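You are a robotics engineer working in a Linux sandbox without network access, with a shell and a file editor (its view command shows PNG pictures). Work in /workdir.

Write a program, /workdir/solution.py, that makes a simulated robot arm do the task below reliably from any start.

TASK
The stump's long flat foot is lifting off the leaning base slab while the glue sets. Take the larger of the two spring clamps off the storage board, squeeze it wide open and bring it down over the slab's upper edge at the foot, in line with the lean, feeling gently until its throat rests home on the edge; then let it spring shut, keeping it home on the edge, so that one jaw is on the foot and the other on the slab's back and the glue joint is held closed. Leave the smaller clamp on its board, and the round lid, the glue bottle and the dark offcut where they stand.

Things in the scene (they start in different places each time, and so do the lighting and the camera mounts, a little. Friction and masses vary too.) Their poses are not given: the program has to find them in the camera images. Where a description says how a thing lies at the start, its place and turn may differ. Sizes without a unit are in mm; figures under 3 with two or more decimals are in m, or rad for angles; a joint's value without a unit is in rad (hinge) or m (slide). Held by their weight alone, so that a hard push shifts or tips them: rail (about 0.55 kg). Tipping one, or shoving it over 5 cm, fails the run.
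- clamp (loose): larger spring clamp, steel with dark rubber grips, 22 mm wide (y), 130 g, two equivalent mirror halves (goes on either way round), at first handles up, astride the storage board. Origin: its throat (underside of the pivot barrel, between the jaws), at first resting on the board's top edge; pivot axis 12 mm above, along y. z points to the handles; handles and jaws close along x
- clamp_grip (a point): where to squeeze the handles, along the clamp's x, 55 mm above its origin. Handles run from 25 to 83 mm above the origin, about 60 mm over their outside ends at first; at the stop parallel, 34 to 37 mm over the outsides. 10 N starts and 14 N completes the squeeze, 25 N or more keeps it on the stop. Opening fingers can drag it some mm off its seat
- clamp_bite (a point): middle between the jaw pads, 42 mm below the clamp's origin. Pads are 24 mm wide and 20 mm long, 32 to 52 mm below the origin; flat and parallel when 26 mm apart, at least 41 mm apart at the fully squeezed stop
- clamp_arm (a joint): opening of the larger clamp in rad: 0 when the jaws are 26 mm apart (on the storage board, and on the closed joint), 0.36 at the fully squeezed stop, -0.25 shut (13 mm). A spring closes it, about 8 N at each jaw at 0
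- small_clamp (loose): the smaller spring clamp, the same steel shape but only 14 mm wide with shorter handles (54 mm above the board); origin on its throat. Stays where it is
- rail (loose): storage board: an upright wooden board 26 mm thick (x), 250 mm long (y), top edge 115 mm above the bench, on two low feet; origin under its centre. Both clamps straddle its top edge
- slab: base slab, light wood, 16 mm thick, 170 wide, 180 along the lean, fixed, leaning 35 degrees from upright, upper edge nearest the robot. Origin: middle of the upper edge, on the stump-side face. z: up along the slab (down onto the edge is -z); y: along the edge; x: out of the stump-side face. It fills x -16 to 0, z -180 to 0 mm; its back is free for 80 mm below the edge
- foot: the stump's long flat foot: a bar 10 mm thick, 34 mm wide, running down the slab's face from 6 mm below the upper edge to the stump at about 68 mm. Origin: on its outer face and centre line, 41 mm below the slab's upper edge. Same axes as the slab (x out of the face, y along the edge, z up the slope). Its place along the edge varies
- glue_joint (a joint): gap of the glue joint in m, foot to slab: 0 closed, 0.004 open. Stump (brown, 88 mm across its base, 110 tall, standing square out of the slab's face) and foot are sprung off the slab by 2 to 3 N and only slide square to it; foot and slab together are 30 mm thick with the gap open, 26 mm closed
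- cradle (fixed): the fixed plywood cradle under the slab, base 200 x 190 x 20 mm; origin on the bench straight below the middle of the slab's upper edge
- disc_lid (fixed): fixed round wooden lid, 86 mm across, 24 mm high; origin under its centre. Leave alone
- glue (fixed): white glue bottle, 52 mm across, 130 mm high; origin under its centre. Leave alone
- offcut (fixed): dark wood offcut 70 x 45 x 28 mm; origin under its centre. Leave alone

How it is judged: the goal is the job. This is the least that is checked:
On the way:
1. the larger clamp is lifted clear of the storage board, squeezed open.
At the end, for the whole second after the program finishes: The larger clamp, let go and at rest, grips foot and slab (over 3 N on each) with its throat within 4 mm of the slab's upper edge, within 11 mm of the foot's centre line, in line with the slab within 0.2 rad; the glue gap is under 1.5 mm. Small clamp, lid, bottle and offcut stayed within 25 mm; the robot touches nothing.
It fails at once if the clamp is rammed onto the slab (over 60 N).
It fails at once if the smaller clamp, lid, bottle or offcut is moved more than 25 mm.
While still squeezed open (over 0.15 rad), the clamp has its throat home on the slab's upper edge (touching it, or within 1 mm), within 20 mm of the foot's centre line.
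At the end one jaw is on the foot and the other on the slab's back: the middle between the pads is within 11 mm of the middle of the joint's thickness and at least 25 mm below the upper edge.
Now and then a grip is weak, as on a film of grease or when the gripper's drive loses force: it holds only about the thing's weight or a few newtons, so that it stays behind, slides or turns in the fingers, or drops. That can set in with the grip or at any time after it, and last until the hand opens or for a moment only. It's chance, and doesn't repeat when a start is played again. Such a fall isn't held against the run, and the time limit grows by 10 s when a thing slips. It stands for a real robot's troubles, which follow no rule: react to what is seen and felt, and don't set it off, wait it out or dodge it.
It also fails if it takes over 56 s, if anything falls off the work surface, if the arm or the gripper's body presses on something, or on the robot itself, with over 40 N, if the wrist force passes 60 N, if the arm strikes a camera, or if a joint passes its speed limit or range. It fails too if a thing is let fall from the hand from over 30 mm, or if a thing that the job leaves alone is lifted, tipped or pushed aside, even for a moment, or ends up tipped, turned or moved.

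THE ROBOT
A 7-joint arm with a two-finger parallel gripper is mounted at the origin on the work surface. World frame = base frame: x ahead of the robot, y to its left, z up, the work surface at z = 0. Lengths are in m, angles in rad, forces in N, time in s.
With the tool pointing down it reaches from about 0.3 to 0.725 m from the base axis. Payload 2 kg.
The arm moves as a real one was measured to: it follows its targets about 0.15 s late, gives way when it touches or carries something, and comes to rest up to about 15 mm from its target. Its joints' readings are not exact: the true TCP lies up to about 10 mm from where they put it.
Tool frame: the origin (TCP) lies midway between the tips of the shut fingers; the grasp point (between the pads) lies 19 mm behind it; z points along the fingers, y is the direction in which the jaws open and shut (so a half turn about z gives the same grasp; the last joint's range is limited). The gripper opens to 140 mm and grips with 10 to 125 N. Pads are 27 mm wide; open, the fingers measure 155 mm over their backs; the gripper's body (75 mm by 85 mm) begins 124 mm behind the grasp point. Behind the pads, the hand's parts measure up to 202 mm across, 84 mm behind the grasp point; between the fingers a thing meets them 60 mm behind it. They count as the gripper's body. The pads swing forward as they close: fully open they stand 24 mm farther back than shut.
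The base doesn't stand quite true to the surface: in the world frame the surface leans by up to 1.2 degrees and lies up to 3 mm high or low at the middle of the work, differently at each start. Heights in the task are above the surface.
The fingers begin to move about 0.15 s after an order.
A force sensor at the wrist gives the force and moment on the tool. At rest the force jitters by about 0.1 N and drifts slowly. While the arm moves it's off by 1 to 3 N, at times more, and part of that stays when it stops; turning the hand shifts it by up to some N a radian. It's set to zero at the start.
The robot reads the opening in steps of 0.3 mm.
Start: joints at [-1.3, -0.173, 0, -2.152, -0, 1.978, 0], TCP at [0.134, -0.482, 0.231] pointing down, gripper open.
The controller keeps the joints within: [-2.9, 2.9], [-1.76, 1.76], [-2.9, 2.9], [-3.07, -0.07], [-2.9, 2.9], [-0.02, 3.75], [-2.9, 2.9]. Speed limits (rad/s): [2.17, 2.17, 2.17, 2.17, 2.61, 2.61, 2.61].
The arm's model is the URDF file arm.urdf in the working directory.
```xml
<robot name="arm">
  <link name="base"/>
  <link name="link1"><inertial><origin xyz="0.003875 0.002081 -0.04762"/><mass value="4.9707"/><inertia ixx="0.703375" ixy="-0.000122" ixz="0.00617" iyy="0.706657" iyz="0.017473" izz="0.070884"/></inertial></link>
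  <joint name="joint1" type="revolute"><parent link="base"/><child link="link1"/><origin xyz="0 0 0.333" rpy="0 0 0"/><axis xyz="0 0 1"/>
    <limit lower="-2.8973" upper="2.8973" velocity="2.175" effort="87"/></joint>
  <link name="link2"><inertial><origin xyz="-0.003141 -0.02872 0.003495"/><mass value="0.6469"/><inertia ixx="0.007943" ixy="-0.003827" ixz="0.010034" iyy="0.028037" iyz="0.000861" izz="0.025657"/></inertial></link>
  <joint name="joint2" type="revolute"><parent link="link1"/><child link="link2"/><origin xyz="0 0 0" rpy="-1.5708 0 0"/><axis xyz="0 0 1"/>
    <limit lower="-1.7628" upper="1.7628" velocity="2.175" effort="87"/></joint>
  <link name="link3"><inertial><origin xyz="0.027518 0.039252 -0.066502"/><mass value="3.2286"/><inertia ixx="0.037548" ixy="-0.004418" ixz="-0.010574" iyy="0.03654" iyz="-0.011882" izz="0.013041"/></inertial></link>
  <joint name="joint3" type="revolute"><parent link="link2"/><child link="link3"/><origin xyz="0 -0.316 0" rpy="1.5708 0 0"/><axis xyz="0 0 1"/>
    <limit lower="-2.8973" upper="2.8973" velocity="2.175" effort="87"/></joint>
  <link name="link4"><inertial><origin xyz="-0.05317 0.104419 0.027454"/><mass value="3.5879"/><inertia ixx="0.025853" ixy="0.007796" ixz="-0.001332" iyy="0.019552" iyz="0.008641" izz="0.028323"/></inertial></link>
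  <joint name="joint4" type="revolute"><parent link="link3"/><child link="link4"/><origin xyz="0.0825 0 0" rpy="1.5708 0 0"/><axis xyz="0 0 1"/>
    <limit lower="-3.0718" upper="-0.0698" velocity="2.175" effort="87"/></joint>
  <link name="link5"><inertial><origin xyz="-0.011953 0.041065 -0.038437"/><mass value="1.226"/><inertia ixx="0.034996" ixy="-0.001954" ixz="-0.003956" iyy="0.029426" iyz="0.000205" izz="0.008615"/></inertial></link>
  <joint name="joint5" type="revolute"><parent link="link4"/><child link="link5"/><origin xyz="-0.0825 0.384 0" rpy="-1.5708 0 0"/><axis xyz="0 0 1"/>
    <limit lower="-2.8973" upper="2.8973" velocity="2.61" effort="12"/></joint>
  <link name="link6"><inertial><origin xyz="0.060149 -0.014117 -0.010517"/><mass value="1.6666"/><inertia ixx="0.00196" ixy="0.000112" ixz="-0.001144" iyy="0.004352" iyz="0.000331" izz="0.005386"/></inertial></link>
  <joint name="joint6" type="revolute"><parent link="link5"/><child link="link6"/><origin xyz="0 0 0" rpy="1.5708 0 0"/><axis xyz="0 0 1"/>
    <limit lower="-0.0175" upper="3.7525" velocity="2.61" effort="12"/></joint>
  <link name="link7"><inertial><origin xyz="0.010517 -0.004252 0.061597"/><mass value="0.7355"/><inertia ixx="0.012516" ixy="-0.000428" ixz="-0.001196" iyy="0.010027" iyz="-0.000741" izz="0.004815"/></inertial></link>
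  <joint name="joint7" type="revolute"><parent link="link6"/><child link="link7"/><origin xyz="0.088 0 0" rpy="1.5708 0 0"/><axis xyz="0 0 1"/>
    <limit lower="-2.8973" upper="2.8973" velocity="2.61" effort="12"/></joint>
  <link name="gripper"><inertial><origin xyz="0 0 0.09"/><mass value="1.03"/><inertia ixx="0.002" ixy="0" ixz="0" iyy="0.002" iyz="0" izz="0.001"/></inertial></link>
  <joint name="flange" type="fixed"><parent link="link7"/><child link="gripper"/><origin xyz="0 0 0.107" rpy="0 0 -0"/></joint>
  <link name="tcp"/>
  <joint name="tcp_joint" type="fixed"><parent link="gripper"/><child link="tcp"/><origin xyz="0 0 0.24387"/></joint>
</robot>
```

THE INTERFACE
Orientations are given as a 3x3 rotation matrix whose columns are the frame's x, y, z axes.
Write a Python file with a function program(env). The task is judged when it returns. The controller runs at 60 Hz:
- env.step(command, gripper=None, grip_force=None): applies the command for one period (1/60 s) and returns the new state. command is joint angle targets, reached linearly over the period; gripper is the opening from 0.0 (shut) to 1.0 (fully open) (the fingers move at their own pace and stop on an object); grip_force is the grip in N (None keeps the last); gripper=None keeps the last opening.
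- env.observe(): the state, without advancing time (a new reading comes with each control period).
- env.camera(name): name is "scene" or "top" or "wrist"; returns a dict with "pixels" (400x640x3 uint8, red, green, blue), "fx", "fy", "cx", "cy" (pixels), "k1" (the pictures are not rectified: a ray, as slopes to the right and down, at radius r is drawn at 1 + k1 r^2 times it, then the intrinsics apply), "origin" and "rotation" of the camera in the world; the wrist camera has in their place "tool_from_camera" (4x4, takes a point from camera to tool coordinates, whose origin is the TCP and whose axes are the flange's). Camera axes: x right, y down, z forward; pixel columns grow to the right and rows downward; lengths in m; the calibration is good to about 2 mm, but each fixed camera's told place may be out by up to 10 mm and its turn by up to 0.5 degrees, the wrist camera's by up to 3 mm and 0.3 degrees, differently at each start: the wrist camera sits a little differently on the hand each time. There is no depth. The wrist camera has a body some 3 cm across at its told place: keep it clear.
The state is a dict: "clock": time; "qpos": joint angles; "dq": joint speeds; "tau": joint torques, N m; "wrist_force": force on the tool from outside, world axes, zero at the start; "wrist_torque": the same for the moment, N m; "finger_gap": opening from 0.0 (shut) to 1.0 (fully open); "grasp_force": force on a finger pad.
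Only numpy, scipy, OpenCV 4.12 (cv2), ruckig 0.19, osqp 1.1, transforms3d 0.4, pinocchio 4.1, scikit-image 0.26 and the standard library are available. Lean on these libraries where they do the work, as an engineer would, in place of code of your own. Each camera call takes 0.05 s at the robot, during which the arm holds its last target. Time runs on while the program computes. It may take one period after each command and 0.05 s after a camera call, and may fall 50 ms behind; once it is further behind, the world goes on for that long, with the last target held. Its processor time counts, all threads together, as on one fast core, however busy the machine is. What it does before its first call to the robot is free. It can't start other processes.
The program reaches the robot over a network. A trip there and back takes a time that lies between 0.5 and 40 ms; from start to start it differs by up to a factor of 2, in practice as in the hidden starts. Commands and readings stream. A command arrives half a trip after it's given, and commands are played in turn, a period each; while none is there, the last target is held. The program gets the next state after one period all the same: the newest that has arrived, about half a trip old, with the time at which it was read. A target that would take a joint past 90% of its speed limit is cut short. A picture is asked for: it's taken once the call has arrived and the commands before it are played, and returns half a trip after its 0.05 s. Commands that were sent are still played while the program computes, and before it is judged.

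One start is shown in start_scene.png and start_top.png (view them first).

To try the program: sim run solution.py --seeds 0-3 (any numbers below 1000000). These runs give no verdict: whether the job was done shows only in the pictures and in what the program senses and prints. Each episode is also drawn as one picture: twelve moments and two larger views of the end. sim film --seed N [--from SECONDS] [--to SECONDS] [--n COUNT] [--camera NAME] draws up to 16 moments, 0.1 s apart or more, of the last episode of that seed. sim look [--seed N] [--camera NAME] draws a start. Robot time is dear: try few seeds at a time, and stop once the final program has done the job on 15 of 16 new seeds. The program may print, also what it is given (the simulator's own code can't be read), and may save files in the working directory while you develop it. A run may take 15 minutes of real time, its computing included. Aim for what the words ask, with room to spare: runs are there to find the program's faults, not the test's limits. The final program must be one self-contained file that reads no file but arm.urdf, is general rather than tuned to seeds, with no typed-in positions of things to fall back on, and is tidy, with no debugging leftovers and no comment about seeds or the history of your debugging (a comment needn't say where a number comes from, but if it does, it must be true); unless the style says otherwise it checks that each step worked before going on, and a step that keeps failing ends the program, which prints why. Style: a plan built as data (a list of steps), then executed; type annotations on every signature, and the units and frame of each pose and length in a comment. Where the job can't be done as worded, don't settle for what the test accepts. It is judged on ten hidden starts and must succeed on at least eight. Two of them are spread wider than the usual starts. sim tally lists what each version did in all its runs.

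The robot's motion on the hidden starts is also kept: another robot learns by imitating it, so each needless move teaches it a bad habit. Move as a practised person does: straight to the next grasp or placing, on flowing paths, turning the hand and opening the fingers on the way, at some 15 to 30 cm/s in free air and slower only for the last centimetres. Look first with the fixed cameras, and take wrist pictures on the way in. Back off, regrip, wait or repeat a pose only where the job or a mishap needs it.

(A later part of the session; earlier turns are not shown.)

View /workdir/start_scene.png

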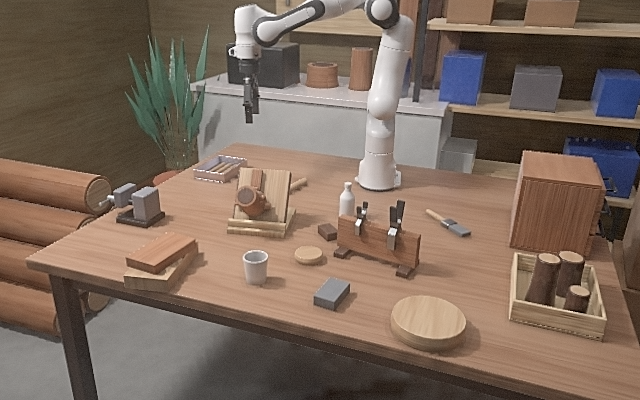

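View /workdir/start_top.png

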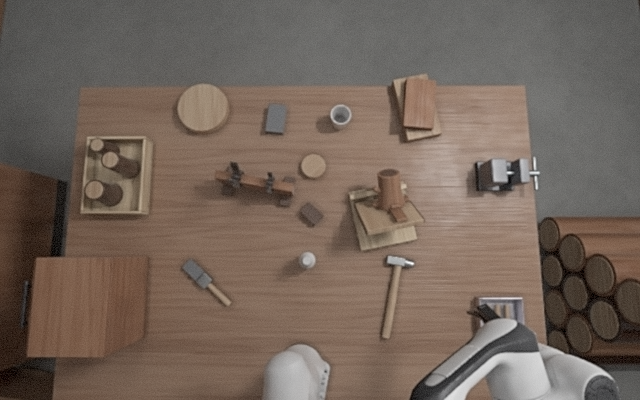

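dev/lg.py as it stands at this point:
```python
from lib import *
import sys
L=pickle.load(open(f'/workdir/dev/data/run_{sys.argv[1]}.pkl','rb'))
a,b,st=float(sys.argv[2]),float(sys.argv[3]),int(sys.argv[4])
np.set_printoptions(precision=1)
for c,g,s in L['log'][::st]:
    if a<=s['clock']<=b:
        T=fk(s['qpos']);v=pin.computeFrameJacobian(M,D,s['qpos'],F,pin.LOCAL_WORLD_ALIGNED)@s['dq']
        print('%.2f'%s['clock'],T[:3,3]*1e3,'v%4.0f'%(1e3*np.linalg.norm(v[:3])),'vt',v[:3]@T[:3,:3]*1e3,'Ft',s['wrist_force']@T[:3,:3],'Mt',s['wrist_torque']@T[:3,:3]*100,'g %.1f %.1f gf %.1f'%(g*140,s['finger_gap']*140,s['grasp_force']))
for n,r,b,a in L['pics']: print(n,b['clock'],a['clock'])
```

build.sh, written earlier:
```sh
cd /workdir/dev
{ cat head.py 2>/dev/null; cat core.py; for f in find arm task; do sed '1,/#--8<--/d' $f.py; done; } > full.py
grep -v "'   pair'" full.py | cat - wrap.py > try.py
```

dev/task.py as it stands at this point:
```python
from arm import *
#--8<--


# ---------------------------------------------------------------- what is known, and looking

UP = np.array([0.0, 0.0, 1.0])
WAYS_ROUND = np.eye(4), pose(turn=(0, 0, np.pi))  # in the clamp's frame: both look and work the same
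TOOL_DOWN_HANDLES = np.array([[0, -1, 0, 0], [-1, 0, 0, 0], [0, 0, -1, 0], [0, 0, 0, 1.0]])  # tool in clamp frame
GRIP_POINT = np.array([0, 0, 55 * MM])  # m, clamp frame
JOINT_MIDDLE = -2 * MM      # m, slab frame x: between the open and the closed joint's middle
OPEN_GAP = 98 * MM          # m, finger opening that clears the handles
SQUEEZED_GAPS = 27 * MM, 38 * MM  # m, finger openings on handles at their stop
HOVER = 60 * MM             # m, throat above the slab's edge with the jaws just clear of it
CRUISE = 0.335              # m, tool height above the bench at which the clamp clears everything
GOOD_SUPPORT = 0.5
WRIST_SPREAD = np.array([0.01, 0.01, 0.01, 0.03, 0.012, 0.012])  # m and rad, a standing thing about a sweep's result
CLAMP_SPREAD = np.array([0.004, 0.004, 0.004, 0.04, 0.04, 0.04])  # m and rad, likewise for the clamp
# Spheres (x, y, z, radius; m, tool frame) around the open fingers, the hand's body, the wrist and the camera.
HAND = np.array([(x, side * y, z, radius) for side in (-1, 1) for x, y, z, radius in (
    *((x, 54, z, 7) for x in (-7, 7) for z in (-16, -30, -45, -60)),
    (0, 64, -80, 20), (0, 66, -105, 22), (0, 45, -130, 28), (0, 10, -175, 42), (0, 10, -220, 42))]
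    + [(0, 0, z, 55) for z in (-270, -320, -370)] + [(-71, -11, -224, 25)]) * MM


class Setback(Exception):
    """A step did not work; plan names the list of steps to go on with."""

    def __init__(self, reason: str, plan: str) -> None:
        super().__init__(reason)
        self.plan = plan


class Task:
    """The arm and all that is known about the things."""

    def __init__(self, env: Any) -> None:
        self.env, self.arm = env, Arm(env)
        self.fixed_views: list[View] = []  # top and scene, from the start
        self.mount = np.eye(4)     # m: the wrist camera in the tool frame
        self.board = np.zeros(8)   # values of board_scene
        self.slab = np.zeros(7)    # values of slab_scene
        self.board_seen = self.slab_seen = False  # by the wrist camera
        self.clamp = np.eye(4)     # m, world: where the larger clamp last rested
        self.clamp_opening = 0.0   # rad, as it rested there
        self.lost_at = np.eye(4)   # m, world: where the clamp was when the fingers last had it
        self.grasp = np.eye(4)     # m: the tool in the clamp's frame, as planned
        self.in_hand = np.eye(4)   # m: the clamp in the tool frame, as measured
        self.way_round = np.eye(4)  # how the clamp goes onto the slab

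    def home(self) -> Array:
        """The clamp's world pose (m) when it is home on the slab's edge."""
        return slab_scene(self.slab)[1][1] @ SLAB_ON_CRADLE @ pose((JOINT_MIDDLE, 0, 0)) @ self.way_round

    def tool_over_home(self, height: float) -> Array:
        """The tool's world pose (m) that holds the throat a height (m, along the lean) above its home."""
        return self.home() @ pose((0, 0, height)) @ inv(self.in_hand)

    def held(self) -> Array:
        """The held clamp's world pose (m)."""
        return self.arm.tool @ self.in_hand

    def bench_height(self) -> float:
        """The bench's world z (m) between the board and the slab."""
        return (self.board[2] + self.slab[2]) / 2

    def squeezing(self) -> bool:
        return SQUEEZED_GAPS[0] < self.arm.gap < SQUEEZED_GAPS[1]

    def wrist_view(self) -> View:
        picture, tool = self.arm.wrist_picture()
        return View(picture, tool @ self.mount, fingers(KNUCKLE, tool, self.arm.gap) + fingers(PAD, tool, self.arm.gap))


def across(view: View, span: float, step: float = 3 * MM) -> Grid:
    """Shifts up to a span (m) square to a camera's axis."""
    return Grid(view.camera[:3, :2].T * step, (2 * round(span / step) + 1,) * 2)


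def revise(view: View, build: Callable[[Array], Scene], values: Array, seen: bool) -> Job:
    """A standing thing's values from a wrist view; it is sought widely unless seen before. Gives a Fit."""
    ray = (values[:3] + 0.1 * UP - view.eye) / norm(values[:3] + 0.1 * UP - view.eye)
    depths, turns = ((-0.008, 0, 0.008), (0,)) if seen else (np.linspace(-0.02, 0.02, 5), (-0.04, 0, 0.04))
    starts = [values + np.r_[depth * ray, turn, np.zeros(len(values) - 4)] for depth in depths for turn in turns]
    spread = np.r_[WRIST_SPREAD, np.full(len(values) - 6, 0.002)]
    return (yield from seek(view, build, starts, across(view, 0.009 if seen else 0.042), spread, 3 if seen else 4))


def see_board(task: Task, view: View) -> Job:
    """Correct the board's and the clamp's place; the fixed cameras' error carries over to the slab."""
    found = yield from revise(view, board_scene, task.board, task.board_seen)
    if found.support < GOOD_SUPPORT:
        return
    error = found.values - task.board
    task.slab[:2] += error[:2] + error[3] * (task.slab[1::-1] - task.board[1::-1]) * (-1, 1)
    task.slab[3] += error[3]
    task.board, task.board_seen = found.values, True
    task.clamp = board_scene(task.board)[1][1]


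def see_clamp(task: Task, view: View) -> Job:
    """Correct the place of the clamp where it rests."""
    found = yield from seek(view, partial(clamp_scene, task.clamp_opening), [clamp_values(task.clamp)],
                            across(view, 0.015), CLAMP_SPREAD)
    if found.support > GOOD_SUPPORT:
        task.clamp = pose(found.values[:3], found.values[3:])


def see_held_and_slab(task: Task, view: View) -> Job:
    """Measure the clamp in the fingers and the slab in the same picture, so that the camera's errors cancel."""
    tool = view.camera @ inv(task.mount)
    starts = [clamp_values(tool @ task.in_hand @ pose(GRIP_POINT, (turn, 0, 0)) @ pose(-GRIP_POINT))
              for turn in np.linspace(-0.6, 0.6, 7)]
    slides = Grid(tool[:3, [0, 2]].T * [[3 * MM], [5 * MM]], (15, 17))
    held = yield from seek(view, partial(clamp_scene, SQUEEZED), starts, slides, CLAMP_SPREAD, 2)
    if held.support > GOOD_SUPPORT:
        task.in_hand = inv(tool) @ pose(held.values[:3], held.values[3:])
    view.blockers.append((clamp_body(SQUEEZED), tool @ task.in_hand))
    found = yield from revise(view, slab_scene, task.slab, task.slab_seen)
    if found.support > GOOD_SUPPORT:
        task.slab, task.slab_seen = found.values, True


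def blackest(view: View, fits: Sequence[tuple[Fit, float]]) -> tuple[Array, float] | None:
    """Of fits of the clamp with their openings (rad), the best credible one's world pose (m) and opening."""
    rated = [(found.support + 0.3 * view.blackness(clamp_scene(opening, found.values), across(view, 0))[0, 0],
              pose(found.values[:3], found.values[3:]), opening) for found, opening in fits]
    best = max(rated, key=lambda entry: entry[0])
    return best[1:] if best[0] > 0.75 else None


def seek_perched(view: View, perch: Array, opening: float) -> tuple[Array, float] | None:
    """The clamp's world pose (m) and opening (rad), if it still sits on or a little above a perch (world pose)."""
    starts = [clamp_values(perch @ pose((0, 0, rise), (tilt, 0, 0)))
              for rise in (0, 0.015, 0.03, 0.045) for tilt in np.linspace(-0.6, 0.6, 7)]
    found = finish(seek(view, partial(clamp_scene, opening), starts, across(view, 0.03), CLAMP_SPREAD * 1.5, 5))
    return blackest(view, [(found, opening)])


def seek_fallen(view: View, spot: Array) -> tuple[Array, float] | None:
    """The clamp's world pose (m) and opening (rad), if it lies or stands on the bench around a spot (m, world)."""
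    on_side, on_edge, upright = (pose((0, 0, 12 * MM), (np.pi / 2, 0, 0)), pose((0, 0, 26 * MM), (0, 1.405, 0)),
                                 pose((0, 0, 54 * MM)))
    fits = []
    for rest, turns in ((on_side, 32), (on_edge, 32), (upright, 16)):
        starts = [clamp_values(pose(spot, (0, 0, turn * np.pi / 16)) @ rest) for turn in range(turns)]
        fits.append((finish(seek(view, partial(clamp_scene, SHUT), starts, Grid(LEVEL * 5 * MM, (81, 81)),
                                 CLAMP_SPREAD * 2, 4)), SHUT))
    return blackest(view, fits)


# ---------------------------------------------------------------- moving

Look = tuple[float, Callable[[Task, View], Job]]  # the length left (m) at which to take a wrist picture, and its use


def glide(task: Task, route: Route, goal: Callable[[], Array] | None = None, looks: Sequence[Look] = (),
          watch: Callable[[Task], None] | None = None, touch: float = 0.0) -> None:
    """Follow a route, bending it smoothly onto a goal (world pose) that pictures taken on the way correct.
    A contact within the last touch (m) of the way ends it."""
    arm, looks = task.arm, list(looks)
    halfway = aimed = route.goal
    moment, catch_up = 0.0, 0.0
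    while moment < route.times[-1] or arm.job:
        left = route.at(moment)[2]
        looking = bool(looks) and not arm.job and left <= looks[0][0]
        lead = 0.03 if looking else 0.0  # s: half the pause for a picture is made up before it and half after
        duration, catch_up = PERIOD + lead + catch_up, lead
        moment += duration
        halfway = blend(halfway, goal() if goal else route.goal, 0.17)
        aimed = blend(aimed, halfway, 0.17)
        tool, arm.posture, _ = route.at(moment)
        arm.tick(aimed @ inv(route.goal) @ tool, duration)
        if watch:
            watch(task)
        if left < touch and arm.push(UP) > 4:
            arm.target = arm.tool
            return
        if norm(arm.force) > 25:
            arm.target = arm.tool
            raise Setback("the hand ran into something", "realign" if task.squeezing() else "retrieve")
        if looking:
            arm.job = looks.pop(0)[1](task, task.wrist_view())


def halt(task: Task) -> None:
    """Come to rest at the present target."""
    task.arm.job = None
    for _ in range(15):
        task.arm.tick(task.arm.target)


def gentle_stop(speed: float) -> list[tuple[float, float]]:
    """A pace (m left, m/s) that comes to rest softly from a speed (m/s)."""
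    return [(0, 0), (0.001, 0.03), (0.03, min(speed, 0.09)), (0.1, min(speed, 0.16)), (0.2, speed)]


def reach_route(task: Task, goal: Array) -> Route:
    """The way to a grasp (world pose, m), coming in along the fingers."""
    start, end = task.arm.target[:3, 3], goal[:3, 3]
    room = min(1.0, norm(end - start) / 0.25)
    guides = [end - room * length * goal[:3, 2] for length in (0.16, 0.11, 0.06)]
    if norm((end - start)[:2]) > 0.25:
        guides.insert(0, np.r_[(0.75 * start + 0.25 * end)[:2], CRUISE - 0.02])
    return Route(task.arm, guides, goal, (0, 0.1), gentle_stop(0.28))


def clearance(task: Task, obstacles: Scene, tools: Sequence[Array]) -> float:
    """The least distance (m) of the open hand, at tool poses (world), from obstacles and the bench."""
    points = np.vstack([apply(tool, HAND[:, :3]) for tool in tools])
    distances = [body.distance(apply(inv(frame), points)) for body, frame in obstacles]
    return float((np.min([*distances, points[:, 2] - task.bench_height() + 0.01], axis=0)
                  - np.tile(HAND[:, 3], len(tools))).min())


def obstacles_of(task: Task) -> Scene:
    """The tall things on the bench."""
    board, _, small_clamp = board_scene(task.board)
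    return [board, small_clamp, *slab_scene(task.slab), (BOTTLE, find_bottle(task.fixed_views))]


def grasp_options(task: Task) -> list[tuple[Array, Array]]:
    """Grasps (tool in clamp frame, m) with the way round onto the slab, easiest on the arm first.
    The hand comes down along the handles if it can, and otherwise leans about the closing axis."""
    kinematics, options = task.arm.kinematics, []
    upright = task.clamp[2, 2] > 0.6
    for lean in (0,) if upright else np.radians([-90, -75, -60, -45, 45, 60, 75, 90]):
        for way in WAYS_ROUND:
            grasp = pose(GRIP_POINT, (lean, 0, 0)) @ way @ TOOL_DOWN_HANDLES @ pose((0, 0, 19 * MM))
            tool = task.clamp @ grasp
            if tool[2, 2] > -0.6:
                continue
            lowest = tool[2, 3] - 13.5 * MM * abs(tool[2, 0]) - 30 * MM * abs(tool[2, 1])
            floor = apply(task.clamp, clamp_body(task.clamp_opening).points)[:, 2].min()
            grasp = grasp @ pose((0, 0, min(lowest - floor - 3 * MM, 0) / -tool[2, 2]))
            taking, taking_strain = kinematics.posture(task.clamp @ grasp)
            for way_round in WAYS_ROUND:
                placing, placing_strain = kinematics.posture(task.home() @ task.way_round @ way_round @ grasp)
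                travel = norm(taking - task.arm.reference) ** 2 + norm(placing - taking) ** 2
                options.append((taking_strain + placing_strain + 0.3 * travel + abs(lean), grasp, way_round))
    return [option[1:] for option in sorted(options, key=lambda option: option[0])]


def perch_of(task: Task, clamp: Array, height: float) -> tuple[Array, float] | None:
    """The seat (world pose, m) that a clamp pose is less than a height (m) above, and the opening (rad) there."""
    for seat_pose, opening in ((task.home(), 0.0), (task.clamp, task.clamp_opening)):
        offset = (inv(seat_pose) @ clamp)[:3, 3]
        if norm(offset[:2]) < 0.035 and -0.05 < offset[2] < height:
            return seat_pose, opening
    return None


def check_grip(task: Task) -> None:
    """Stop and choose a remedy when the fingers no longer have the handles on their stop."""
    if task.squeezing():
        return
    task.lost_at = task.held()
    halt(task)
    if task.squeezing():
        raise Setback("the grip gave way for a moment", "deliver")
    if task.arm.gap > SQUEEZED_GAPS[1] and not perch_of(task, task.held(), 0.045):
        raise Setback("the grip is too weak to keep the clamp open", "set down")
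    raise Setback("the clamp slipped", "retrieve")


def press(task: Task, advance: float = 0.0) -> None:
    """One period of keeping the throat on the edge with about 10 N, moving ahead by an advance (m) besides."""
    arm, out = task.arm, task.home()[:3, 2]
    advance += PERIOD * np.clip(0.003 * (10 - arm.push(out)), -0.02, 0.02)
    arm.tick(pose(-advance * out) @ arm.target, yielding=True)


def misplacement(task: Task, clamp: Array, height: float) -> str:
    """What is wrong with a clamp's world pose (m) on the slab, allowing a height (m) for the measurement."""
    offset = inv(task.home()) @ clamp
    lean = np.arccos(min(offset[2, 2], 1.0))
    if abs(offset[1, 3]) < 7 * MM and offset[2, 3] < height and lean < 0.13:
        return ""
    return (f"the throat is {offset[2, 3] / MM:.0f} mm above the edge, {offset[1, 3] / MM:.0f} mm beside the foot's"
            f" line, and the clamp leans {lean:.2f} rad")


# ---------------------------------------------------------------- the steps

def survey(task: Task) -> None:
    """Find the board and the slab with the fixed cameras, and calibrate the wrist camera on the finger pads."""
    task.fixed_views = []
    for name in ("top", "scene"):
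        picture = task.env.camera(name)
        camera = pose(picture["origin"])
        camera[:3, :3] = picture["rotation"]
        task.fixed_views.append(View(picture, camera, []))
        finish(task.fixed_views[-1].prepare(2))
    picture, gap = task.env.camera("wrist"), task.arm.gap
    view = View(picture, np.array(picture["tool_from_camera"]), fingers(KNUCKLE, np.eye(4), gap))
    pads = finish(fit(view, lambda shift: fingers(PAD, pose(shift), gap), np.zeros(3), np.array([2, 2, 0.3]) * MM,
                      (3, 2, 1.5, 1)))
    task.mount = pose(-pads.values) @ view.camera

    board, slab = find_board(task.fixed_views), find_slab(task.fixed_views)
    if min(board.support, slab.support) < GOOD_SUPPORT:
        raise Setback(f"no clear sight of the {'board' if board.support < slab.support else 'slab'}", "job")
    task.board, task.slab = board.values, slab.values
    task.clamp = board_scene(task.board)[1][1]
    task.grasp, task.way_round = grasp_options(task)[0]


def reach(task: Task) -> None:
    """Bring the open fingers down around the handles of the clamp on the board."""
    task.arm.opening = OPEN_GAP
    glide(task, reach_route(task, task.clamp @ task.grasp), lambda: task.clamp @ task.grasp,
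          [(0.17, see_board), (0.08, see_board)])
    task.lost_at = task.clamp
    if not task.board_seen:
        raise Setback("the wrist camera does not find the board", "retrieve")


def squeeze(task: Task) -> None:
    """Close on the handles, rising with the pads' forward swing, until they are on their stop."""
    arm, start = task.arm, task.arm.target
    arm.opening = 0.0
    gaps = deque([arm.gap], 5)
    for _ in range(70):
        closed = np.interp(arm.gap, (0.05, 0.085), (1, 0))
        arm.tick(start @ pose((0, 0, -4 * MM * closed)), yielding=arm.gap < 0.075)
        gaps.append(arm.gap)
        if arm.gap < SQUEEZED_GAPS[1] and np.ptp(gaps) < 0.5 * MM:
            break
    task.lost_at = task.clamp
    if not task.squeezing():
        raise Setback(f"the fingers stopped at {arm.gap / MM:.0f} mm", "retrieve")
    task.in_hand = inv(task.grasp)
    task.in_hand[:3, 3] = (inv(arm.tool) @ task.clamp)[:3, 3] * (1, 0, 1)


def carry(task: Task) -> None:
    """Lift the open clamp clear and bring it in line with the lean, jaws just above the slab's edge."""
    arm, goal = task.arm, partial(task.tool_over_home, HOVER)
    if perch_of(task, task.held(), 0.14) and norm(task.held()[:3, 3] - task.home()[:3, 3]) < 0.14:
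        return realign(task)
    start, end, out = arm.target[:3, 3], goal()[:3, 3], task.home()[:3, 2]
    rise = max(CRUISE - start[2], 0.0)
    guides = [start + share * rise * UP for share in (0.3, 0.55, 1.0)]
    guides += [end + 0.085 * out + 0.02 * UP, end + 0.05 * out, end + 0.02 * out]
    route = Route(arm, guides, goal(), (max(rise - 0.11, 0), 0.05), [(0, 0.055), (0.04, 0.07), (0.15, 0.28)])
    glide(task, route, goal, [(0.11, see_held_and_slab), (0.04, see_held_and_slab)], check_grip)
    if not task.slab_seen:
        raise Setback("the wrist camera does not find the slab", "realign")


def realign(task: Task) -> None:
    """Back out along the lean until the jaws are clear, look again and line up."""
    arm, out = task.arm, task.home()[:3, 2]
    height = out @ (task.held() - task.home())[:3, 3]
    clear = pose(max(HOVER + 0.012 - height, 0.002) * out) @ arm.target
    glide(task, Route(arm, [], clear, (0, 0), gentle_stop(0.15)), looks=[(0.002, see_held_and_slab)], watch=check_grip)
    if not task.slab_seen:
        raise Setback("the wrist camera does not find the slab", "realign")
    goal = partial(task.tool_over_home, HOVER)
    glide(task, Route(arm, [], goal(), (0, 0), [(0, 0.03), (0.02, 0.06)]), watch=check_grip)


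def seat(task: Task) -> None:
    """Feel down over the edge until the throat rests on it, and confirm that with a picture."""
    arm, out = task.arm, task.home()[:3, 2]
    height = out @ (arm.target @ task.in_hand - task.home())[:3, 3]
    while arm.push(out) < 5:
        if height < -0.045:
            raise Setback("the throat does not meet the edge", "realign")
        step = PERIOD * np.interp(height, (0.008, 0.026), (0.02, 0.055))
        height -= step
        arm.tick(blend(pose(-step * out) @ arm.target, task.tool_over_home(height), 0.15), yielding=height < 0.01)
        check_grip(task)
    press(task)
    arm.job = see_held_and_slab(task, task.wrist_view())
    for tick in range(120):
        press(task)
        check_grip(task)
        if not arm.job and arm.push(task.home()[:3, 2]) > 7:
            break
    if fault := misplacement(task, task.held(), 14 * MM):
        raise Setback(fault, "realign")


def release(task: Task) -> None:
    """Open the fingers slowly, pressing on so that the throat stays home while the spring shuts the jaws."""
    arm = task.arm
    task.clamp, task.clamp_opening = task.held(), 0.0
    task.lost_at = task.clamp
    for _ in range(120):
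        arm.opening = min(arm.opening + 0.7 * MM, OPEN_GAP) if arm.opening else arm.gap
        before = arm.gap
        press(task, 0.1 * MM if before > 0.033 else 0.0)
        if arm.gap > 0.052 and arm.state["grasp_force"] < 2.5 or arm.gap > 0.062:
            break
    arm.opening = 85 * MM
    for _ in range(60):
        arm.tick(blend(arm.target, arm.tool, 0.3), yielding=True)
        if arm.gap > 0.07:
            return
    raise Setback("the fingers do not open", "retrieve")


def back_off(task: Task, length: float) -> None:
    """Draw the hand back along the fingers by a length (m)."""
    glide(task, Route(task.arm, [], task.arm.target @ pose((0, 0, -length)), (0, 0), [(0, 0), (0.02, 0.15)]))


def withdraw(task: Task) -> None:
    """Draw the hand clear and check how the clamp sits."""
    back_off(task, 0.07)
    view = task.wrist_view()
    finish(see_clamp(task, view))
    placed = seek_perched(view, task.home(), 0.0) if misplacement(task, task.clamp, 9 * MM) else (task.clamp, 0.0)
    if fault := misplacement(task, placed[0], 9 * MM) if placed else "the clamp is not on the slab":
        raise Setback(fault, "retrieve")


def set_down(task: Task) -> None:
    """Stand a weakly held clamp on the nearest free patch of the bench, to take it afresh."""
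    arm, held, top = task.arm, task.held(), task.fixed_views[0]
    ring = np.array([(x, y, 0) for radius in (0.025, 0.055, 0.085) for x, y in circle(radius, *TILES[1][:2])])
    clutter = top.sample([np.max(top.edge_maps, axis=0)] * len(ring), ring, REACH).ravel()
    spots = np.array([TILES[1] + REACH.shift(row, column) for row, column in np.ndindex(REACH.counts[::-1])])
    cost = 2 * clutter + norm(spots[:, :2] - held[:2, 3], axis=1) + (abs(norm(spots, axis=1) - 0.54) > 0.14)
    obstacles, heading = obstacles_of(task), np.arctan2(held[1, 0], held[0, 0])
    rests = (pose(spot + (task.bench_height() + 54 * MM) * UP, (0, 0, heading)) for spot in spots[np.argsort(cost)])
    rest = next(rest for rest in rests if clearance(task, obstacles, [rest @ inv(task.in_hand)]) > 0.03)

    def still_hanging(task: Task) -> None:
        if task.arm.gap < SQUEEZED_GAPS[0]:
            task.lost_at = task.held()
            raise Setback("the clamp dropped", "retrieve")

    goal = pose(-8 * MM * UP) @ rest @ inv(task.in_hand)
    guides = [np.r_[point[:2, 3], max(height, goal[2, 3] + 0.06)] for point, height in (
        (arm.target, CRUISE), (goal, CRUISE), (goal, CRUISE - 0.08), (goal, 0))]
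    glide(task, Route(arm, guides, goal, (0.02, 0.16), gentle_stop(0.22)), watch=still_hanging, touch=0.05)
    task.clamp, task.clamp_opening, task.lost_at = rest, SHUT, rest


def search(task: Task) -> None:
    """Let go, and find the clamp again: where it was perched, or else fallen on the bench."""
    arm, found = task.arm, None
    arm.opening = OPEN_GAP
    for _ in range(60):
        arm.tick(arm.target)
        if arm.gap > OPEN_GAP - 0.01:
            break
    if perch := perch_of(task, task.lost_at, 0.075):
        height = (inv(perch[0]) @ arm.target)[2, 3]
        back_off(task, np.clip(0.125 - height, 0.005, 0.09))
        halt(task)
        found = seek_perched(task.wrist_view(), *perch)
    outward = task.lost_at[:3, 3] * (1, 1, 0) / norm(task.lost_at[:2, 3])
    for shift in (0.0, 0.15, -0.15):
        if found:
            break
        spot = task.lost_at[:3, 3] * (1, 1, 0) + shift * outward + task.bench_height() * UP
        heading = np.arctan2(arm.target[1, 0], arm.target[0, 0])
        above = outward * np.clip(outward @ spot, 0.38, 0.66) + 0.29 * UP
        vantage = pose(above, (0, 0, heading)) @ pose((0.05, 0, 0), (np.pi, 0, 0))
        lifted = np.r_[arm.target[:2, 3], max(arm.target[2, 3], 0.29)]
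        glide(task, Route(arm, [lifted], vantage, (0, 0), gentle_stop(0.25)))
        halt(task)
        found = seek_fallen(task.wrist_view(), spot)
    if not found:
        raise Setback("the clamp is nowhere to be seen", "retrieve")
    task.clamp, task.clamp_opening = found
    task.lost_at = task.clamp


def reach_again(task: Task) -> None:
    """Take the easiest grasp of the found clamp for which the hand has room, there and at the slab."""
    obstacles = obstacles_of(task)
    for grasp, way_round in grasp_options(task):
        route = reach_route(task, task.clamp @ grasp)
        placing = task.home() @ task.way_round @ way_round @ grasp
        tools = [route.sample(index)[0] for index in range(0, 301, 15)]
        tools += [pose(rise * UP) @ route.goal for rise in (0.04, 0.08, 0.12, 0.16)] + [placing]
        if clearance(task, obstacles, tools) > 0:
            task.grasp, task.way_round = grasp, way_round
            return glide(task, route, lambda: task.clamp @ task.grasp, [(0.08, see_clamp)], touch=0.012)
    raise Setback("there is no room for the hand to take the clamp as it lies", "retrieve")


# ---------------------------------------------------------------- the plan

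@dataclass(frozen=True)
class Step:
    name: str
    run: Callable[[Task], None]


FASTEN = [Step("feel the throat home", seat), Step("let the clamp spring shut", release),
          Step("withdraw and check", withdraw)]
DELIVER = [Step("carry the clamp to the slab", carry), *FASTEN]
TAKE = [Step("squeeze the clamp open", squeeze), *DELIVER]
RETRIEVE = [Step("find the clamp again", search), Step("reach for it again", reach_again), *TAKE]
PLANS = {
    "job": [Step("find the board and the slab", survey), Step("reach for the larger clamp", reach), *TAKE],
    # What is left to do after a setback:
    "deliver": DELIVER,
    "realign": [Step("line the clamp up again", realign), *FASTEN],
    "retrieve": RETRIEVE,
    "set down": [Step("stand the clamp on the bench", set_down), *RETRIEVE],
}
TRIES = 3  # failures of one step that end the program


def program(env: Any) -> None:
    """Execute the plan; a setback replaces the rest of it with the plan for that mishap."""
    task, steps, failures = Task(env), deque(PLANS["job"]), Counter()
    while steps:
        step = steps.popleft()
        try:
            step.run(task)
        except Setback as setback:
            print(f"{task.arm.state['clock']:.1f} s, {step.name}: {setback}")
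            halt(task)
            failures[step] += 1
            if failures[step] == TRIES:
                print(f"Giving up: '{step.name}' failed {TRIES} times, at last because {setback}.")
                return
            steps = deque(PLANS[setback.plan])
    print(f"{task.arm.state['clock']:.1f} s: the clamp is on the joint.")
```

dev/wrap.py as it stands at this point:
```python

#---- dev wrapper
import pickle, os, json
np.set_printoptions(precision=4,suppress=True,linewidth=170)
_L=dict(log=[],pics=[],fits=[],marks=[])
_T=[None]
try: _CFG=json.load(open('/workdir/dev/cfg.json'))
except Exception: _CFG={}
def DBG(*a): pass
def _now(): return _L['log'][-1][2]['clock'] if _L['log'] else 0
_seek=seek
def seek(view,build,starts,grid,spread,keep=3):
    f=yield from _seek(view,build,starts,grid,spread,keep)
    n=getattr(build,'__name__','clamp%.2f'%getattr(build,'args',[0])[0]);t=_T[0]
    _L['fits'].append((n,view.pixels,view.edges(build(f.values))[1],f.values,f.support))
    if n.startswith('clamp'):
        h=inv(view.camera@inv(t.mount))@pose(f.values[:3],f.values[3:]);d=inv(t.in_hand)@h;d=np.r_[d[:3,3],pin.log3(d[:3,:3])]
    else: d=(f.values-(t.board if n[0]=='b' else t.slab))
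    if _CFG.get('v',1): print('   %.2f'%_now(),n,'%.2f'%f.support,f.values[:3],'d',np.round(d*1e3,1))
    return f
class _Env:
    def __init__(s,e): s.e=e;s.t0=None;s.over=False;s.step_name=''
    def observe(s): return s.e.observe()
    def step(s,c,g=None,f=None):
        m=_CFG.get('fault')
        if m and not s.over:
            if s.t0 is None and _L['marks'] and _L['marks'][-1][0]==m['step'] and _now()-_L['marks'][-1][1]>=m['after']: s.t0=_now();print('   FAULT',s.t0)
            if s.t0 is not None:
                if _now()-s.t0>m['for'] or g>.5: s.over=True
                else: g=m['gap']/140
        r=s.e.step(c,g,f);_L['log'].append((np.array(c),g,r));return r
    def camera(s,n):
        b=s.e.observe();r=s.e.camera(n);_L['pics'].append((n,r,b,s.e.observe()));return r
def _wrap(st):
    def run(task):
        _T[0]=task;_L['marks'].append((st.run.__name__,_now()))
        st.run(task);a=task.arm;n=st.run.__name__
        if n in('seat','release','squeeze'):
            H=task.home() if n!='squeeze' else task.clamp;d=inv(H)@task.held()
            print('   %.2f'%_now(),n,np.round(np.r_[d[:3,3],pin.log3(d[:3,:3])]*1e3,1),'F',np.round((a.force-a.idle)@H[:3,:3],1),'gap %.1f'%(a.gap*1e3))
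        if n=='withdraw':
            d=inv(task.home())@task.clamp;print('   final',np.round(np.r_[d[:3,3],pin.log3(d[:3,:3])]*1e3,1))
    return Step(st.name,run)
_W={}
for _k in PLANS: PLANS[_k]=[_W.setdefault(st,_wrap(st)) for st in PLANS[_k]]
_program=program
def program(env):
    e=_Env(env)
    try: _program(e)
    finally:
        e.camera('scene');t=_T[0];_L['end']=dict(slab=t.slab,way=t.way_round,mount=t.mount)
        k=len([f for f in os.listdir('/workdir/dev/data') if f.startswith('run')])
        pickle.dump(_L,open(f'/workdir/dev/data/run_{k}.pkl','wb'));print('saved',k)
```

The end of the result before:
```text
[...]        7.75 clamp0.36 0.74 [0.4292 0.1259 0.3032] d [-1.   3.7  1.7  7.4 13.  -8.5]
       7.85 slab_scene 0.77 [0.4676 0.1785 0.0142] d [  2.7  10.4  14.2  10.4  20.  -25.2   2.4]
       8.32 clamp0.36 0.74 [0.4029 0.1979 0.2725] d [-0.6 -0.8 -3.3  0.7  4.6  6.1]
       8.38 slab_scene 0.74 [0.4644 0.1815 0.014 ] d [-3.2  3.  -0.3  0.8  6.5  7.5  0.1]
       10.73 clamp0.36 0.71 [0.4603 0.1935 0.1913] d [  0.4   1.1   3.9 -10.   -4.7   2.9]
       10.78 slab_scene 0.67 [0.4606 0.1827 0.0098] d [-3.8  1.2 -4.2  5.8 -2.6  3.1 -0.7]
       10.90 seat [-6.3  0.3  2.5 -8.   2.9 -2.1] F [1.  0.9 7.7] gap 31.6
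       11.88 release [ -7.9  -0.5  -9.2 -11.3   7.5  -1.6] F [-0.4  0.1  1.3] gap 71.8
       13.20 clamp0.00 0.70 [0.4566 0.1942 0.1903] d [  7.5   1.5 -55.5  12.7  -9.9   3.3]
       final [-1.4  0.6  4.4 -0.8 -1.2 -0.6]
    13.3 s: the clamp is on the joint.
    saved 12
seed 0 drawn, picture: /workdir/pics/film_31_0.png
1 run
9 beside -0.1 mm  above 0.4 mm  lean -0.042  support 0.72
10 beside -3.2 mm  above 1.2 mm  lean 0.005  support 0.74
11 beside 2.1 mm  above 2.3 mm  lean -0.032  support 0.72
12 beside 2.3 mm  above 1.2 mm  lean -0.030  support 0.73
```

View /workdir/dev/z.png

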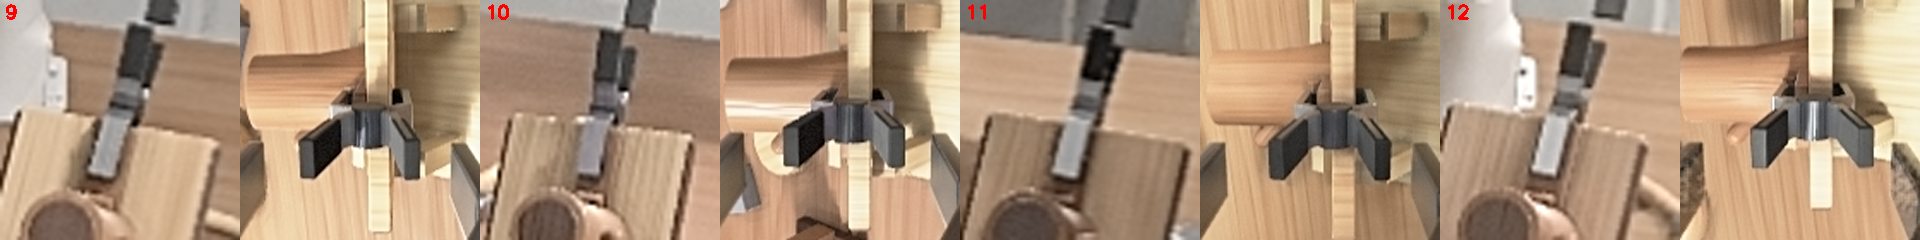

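```bash
cd /workdir/dev; export OMP_NUM_THREADS=1 OPENBLAS_NUM_THREADS=1; python3 lg.py 12 9.6 13.3 3 | cut -c1-130; python3 - <<'E'
s=open('task.py').read()
s=s.replace('''    view.blockers.append((clamp_body(SQUEEZED), tool @ task.in_hand))
    found = yield from revise(view, slab_scene, task.slab, task.slab_seen)
    if found.support > GOOD_SUPPORT:
        task.slab, task.slab_seen = found.values, True
''','''    view.blockers.append((clamp_body(SQUEEZED), tool @ task.in_hand))
    yield from see_slab(task, view)
''').replace('''def see_held_and_slab(''','''def see_slab(task: Task, view: View) -> Job:
    """Correct the slab's and the foot's place."""
    found = yield from revise(view, slab_scene, task.slab, task.slab_seen)
    if found.support > GOOD_SUPPORT:
        task.slab, task.slab_seen = found.values, True


def see_held_and_slab(''')
s=s.replace('''    while arm.push(out) < 5:
''','''    arm.job = see_held_and_slab(task, task.wrist_view())
    while arm.push(out) < 5:
''').replace("task.tool_over_home(height), 0.15)","task.tool_over_home(height), 0.1)")
s=s.replace("[(0.11, see_held_and_slab), (0.04, see_held_and_slab)]","[(0.12, see_held_and_slab), (0.045, see_held_and_slab)]").replace("(0.08, see_board)","(0.06, see_board)")
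s=s.replace('''    finish(see_clamp(task, view))
    placed = seek_perched(view, task.home(), 0.0) if misplacement(task, task.clamp, 9 * MM) else (task.clamp, 0.0)
    if fault := misplacement(task, placed[0], 9 * MM) if placed else "the clamp is not on the slab":
        raise Setback(fault, "retrieve")
''','''    placed = seek_perched(view, task.clamp, 0.0)
    if not placed:
        raise Setback("the clamp is not on the slab", "retrieve")
    view.blockers.append((CLAMP, placed[0]))
    finish(see_slab(task, view))
    if fault := misplacement(task, placed[0], 9 * MM):
        raise Setback(fault, "retrieve")
    task.clamp = placed[0]
''').replace("abs(offset[1, 3]) < 7 * MM","abs(offset[1, 3]) < 8 * MM")
open('task.py','w').write(s)
s=open('wrap.py').read()
s=s.replace("        r=s.e.step(c,g,f);","""        r=s.e.step(c,g,f)
        if m and m.get('hide') and s.t0 is not None and _now()-s.t0<m['for']+.6: r=dict(r,finger_gap=(32 if _now()-s.t0<.3 else 5)/140)
        """).replace("else: g=m['gap']/140","else: g=m['gap']/140;f=m.get('force',f)")
open('wrap.py','w').write(s)
E
sh build.sh; echo '{"fault":{"step":"carry","after":1.2,"for":0.3,"gap":95,"hide":1}}' > cfg.json; cd ..; sim run dev/try.py --seeds 5
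```

```text
9.61 [419.8 201.1 246.4] v  54 vt [-0.3  1.4 54.1] Ft [-3.  -0.2  0.8] Mt [145.3 -20.8  -7.9] g 0.0 31.6 gf 52.3
9.66 [421.3 200.9 244.2] v  52 vt [-0.8  0.8 51.6] Ft [-3.6 -0.9  1.1] Mt [144.9 -22.1  -7.1] g 0.0 31.6 gf 52.3
9.71 [422.8 200.8 242.3] v  48 vt [-0.2  1.5 47.6] Ft [-2.9 -2.1  1.5] Mt [144.3 -23.3  -8.1] g 0.0 31.6 gf 52.3
9.76 [424.2 200.6 240.5] v  43 vt [ 0.   2.6 42.5] Ft [-2.8 -1.3  1.3] Mt [144.4 -21.8  -7.7] g 0.0 31.6 gf 52.3
9.81 [425.4 200.5 238.9] v  38 vt [ 1.   2.8 38.1] Ft [-3.  -1.5  1. ] Mt [142.7 -22.3  -7.8] g 0.0 31.6 gf 52.3
9.86 [426.6 200.4 237.5] v  35 vt [ 0.1  1.8 35.2] Ft [-2.9 -1.9  0.8] Mt [144.3 -21.1  -8.3] g 0.0 31.6 gf 52.3
9.91 [427.6 200.3 236.2] v  32 vt [ 0.3  1.4 32.1] Ft [-2.5 -1.9  1. ] Mt [143.3 -21.1  -7.3] g 0.0 31.6 gf 52.3
9.96 [428.6 200.2 235. ] v  29 vt [ 0.3  1.7 29.1] Ft [-3. -2.  1.] Mt [143.8 -21.7  -7.6] g 0.0 31.6 gf 52.3
10.01 [429.4 200.1 233.9] v  28 vt [ 0.3  0.6 27.7] Ft [-2.5 -2.5  1.3] Mt [146.2 -21.2  -7. ] g 0.0 31.6 gf 52.3
10.06 [430.2 200.1 232.8] v  25 vt [ 0.9  0.5 25.3] Ft [-1.7 -1.4  1.1] Mt [143.6 -19.8  -6.9] g 0.0 31.6 gf 52.3
10.11 [430.9 200.  231.8] v  24 vt [ 0.1 -0.1 24. ] Ft [-2.5 -1.5  0.9] Mt [144.7 -17.9  -7.3] g 0.0 31.6 gf 52.3
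10.16 [431.6 200.  230.9] v  22 vt [ 0.2  0.2 22.2] Ft [-2.  -1.8  1.3] Mt [144.3 -20.5  -8.2] g 0.0 31.6 gf 52.3
10.21 [432.2 199.9 230. ] v  21 vt [ 0.4  0.  21.3] Ft [-2.5 -2.1  1. ] Mt [145.5 -19.5  -7.9] g 0.0 31.6 gf 52.3
10.26 [432.8 199.9 229.2] v  21 vt [-0.   0.3 20.7] Ft [-2.7 -2.3  1. ] Mt [144.  -21.2  -8.4] g 0.0 31.6 gf 52.3
10.31 [433.4 199.8 228.3] v  20 vt [-0.   0.5 20.1] Ft [-3.2 -1.5  1.2] Mt [143.4 -20.1  -8.1] g 0.0 31.6 gf 52.3
10.36 [434.  199.7 227.6] v  20 vt [ 0.   0.7 19.9] Ft [-3.3 -1.4  1. ] Mt [144.2 -20.4  -6.9] g 0.0 31.6 gf 52.3
10.41 [434.6 199.7 226.8] v  20 vt [-0.5  0.8 19.7] Ft [-2.4 -1.9  0.5] Mt [144.3 -20.2  -8.3] g 0.0 31.6 gf 52.3
10.46 [435.2 199.6 226. ] v  20 vt [ 0.6  1.  19.6] Ft [-2.4 -1.7  1.3] Mt [144.9 -19.1  -7. ] g 0.0 31.6 gf 52.3
10.51 [435.8 199.5 225.2] v  20 vt [ 0.1  0.7 19.7] Ft [-2.7 -1.5  0.9] Mt [145.8 -18.8  -6.9] g 0.0 31.6 gf 52.3
10.56 [436.4 199.5 224.4] v  20 vt [-0.4  0.6 20.1] Ft [-2.6 -1.5  0.8] Mt [145.7 -18.8  -7. ] g 0.0 31.6 gf 52.3
10.61 [436.9 199.5 223.7] v   8 vt [ 4.1 -0.8  6.3] Ft [-4.7 -2.7 -9. ] Mt [207.5 -98.1  -8.4] g 0.0 31.6 gf 53.4
10.72 [437.1 199.6 223.9] v   4 vt [ 1.2  3.7 -0.1] Ft [-3.5 -2.1 -4.8] Mt [194.9 -53.2  -6.9] g 0.0 31.6 gf 52.9
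10.77 [437.4 199.6 224. ] v   7 vt [2.5 6.5 2.1] Ft [-3.3 -2.2 -3.5] Mt [172.2 -43.9  -7.4] g 0.0 31.6 gf 52.7
10.82 [437.7 199.7 224.1] v   7 vt [2.4 6.3 2.5] Ft [-3.5 -2.2 -3.2] Mt [168.9 -41.4  -7.9] g 0.0 31.6 gf 52.7
10.87 [438.1 199.7 224.1] v   7 vt [1.9 5.7 4.3] Ft [-3.5 -2.3 -4.8] Mt [178.  -48.   -7.7] g 0.0 31.6 gf 52.8
10.92 [438.2 199.8 224. ] v   0 vt [ 0.3 -0.1  0.1] Ft [-3.9 -2.9 -8.2] Mt [215.8 -76.6  -7.9] g 31.6 31.6 gf 53.2
10.97 [438.3 199.7 224. ] v   1 vt [-0.3  0.7  0.2] Ft [-3.7 -3.5 -8.4] Mt [233.  -73.5  -8.6] g 33.7 31.6 gf 53.2
11.02 [438.3 199.7 224. ] v   0 vt [-0.1 -0.3  0.3] Ft [-3.8 -3.8 -8.5] Mt [245.8 -73.5  -7.7] g 35.8 31.6 gf 53.2
11.07 [438.3 199.7 224. ] v   0 vt [0.2 0.1 0. ] Ft [-3.7 -3.8 -8.6] Mt [245.5 -72.8  -8.4] g 37.9 31.6 gf 53.2
11.12 [438.4 199.8 223.9] v   6 vt [2.  1.2 6. ] Ft [-3.6 -2.6 -4.6] Mt [179.7 -48.   -7.6] g 40.0 33.4 gf 19.1
11.17 [438.6 199.8 223.6] v  10 vt [ 8.1 -2.2  5.7] Ft [-2.9 -2.3 -6. ] Mt [174.6 -36.8  -7.8] g 42.1 35.2 gf 8.5
11.22 [438.7 200.1 223.3] v   8 vt [ 3.3 -4.2  6.4] Ft [-2.8 -3.  -4.4] Mt [178.9 -38.8  -7.7] g 44.2 37.3 gf 8.0
11.27 [439.1 200.3 222.9] v  17 vt [ 6.8  6.1 14.1] Ft [-3.1 -2.3 -5.9] Mt [174.9 -39.5  -8.4] g 46.3 39.4 gf 7.8
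11.32 [440.  200.5 222.6] v  21 vt [ 4.9 13.  16.1] Ft [-3.7 -1.9 -6.3] Mt [158.3 -42.5  -8.2] g 48.4 41.5 gf 7.7
11.37 [441.1 200.5 222.4] v  21 vt [ 1.2 11.8 16.9] Ft [-3.4 -1.7 -6.3] Mt [154.7 -40.   -8.6] g 50.5 43.6 gf 7.5
11.42 [442.  200.5 222.1] v  18 vt [ 0.2  7.3 16.7] Ft [-3.7 -1.6 -5.2] Mt [152.9 -36.8  -7.9] g 52.6 45.7 gf 7.2
11.47 [442.7 200.4 221.6] v  16 vt [ 0.1  2.7 16.2] Ft [-3.1 -1.7 -4.8] Mt [151.1 -34.   -9.3] g 54.7 47.8 gf 6.9
11.52 [443.3 200.3 221. ] v  16 vt [ 0.3  0.2 16.2] Ft [-3.  -1.4 -5. ] Mt [148.8 -33.3  -9. ] g 56.8 49.9 gf 6.7
11.57 [443.7 200.3 220.4] v  16 vt [ 3.   1.4 16. ] Ft [-2.7 -1.3 -5.2] Mt [130.5 -32.1  -7.8] g 58.9 51.9 gf 3.8
11.62 [444.3 200.4 219.7] v  18 vt [ 1.2 -0.3 18. ] Ft [-3.  -1.2 -5.3] Mt [136.2 -29.7  -7.8] g 61.0 54.0 gf 4.3
11.67 [444.8 200.4 219. ] v  19 vt [-0.  -1.4 19.1] Ft [-3.2 -1.  -5.1] Mt [137.7 -30.1  -7.6] g 63.1 56.4 gf 3.8
11.72 [445.3 200.  217.8] v  37 vt [-12.4 -11.1  33.3] Ft [-3.  -0.8 -1.4] Mt [128.8 -17.9  -7.6] g 85.0 58.2 gf 0.3
11.77 [445.9 199.4 216. ] v  42 vt [-10.  -13.2  38.8] Ft [-3.3 -1.2 -0.8] Mt [128.4 -22.3  -7.5] g 85.0 60.3 gf 0.3
11.82 [446.1 199.2 214.9] v   5 vt [-0.9 -4.4  1. ] Ft [-3.2 -1.2  2. ] Mt [126.1 -31.2  -9.1] g 85.0 62.4 gf 0.3
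11.87 [446.2 199.4 215.3] v  12 vt [ 2.5  8.5 -7.8] Ft [-2.9 -1.4 -0.4] Mt [122.  -21.5  -4.1] g 85.0 67.9 gf 0.0
11.92 [446.3 199.4 215.5] v   2 vt [-0.9  1.1  0.9] Ft [-2.8 -0.1 -0.2] Mt [115.  -22.5  -6.8] g 85.0 79.9 gf 0.0
11.97 [446.4 199.3 215.6] v   3 vt [ 0.2  3.4 -0.5] Ft [-2.5 -0.4  0.2] Mt [109.3 -18.4  -7.6] g 85.0 84.8 gf 0.0
12.02 [446.4 199.3 215.6] v   2 vt [ 0.5  1.3 -1.7] Ft [-2.8 -0.6  0.7] Mt [114.1 -22.1  -8.6] g 85.0 85.1 gf 0.0
12.07 [446.4 199.6 216.2] v  25 vt [ 13.9   8.7 -19.1] Ft [-2.9 -0.5  1.2] Mt [114.8 -23.2  -8.4] g 85.0 85.1 gf 0.0
12.12 [445.9 200.3 217.7] v  46 vt [ 11.8   5.9 -44.1] Ft [-2.8 -0.2  1.1] Mt [113.4 -20.   -7.5] g 85.0 85.1 gf 0.0
12.17 [444.4 200.9 220.2] v  75 vt [  5.9   0.2 -75.2] Ft [-2.9 -1.3  1.8] Mt [114.  -20.4  -7.5] g 85.0 85.1 gf 0.0
12.22 [441.7 201.4 224. ] v 110 vt [   1.2   -1.3 -109.5] Ft [-3.1 -0.4  0.7] Mt [113.7 -20.2  -6.5] g 85.0 85.1 gf 0.0
12.27 [438.1 201.7 228.9] v 135 vt [  -1.2   -1.5 -134.5] Ft [-2.1 -1.5  0.8] Mt [116.1 -20.2  -8.4] g 85.0 85.1 gf 0.0
12.32 [433.9 202.  234.7] v 150 vt [  -2.     3.4 -150.3] Ft [-2.2 -0.9  1. ] Mt [118.  -21.9  -7.1] g 85.0 85.1 gf 0.0
12.37 [429.7 202.3 241.2] v 158 vt [  -0.7    8.5 -157.4] Ft [-2.1 -1.4  1. ] Mt [115.9 -21.6  -8.5] g 85.0 85.1 gf 0.0
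12.42 [425.4 202.6 247.7] v 153 vt [   0.3    7.2 -153.2] Ft [-1.3 -2.  -1.2] Mt [115.9 -19.3  -8. ] g 85.0 85.1 gf 0.0
12.47 [421.4 203.  253.7] v 135 vt [  -2.     0.7 -135.2] Ft [-1.2 -1.1 -1.5] Mt [111.9 -19.   -8.1] g 85.0 85.1 gf 0.0
12.52 [417.7 203.2 258.6] v 111 vt [  -3.7   -4.9 -110.7] Ft [-1.4 -1.3 -0.7] Mt [115.8 -21.3  -8.2] g 85.0 85.1 gf 0.0
12.57 [414.6 203.3 262.4] v  86 vt [ -4.2  -7.6 -85.4] Ft [-1. -1. -1.] Mt [114.5 -20.9  -8.9] g 85.0 85.1 gf 0.0
12.62 [412.1 203.4 265.2] v  63 vt [ -2.7  -7.4 -63. ] Ft [-2.4 -0.8 -1.4] Mt [116.  -21.6  -8.5] g 85.0 85.1 gf 0.0
12.67 [410.3 203.5 267.2] v  46 vt [ -2.2  -6.  -45.1] Ft [-3.2 -1.4 -0.5] Mt [116.  -21.1  -7.9] g 85.0 85.1 gf 0.0
12.72 [409.  203.6 268.7] v  34 vt [  0.2  -2.8 -33.7] Ft [-2.9 -1.2 -0.2] Mt [115.7 -21.3  -8.7] g 85.0 85.1 gf 0.0
12.77 [408.  203.7 269.7] v  24 vt [  0.1  -2.2 -24.1] Ft [-2.5 -0.8 -0.4] Mt [114.9 -19.8  -7.7] g 85.0 85.1 gf 0.0
12.82 [407.3 203.8 270.5] v  17 vt [ -0.1  -1.5 -17.3] Ft [-2.6 -0.9  0. ] Mt [113.5 -19.5  -7.9] g 85.0 85.1 gf 0.0
12.87 [406.9 203.8 271. ] v  12 vt [ -1.6  -1.7 -11.4] Ft [-2.8 -0.7 -0.3] Mt [113.7 -21.   -8.3] g 85.0 85.1 gf 0.0
12.92 [406.5 203.7 271.3] v   8 vt [-3.1  0.4 -6.9] Ft [-2.9 -0.8 -0. ] Mt [114.8 -21.   -9.1] g 85.0 85.1 gf 0.0
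12.97 [406.4 203.5 271.6] v   5 vt [-4.   1.9 -3. ] Ft [-3.1 -0.2 -0.3] Mt [112.8 -22.4  -8.1] g 85.0 85.1 gf 0.0
13.02 [406.4 203.4 271.7] v   1 vt [-1.1 -0.  -0.3] Ft [-2.9 -0.3  0.2] Mt [112.6 -22.4  -8.8] g 85.0 85.1 gf 0.0
13.07 [406.4 203.4 271.7] v   1 vt [ 0.9  0.6 -0.9] Ft [-2.8 -0.3  0.3] Mt [113.7 -23.7  -9.2] g 85.0 85.1 gf 0.0
13.12 [406.4 203.4 271.7] v   1 vt [ 0.6  0.  -0.6] Ft [-2.8 -0.5  0.1] Mt [113.4 -21.5  -8.8] g 85.0 85.1 gf 0.0
13.17 [406.3 203.5 271.7] v   2 vt [ 1.6 -0.4 -1. ] Ft [-2.6 -0.4 -0.2] Mt [112.9 -21.7  -8.4] g 85.0 85.1 gf 0.0
top 0.0 0.0583
scene 0.0583 0.1083
wrist 0.1083 0.1667
wrist 2.9 2.9583
wrist 3.425 3.4917
wrist 7.6417 7.7
wrist 8.2167 8.275
wrist 10.625 10.6833
wrist 13.2 13.2667
scene 13.2667 13.3167
seed 5: ran (24.05 s, 1.68 s of it while the program computed)
  peaks (forces smoothed over 0.04 s; joint_speed as a share of its limit): {'wrist_N': 7.71, 'joint_speed': 0.53}
  printed:
       4.19 board_scene 0.79 [0.6421 0.1843 0.0089] d [ 12.   -4.7   8.9 -27.5   2.7 -21.2  -0.6   1.3]
       4.83 board_scene 0.73 [0.6399 0.188  0.0078] d [-2.1  3.7 -1.2  2.6  5.3 -0.2  1.   1.1]
       6.13 squeeze [ 0.3  0.   0.  -0.4 -1.1  3.4] F [-0.1 -0.1 -0.6] gap 31.6
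       FAULT 7.3333
    7.9 s, carry the clamp to the slab: the clamp slipped
       10.30 clamp-0.25 0.70 [0.541  0.037  0.0082] d [  -23.7  -157.1  -239.1  1171.9 -1130.5  -980.7]
       10.30 clamp-0.25 0.69 [ 0.6948  0.1908 -0.0044] d [  123.3     3.1  -251.8  1319.1   994.7 -1080.1]
       10.30 clamp-0.25 0.93 [0.7178 0.2641 0.0583] d [ 143.4   77.2 -189.1   14.2  -51.4  566.1]
       12.09 clamp-0.25 0.27 [0.7081 0.2786 0.0613] d [ -0.5  16.2 -89.8  74.4  -2.2   9.6]
    13.7 s, squeeze the clamp open: the fingers stopped at 0 mm
       16.11 clamp-0.25 0.34 [0.6849 0.2685 0.0509] d [-29.6  21.7 -85.9 613.7 -27.2  12.7]
       18.29 clamp-0.25 0.25 [0.7073 0.4618 0.018 ] d [ 193.   109.6 -227.4  358.  1967.4 1926.6]
       18.29 clamp-0.25 0.68 [0.6711 0.2159 0.0499] d [  37.7  -84.5 -196.5 -719.2 1214.3  752.2]
       18.29 clamp-0.25 0.63 [0.6705 0.2324 0.0737] d [  45.4  -70.1 -172.6  -48.9  -97.   958.8]
    18.4 s, reach for it again: there is no room for the hand to take the clamp as it lies
       20.47 clamp-0.25 0.70 [0.671  0.2148 0.0561] d [  36.8  -86.6 -219.  -741.3 1256.9  740.4]
    20.5 s, reach for it again: there is no room for the hand to take the clamp as it lies
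       22.30 clamp-0.25 0.67 [0.671  0.2133 0.056 ] d [  37.3  -88.4 -252.9 -754.4 1298.9  728.5]
    22.4 s, reach for it again: there is no room for the hand to take the clamp as it lies
    Giving up: 'reach for it again' failed 3 times, at last because there is no room for the hand to take the clamp as it lies.
    saved 13
seed 5 drawn, picture: /workdir/pics/film_32_5.png
1 run
```

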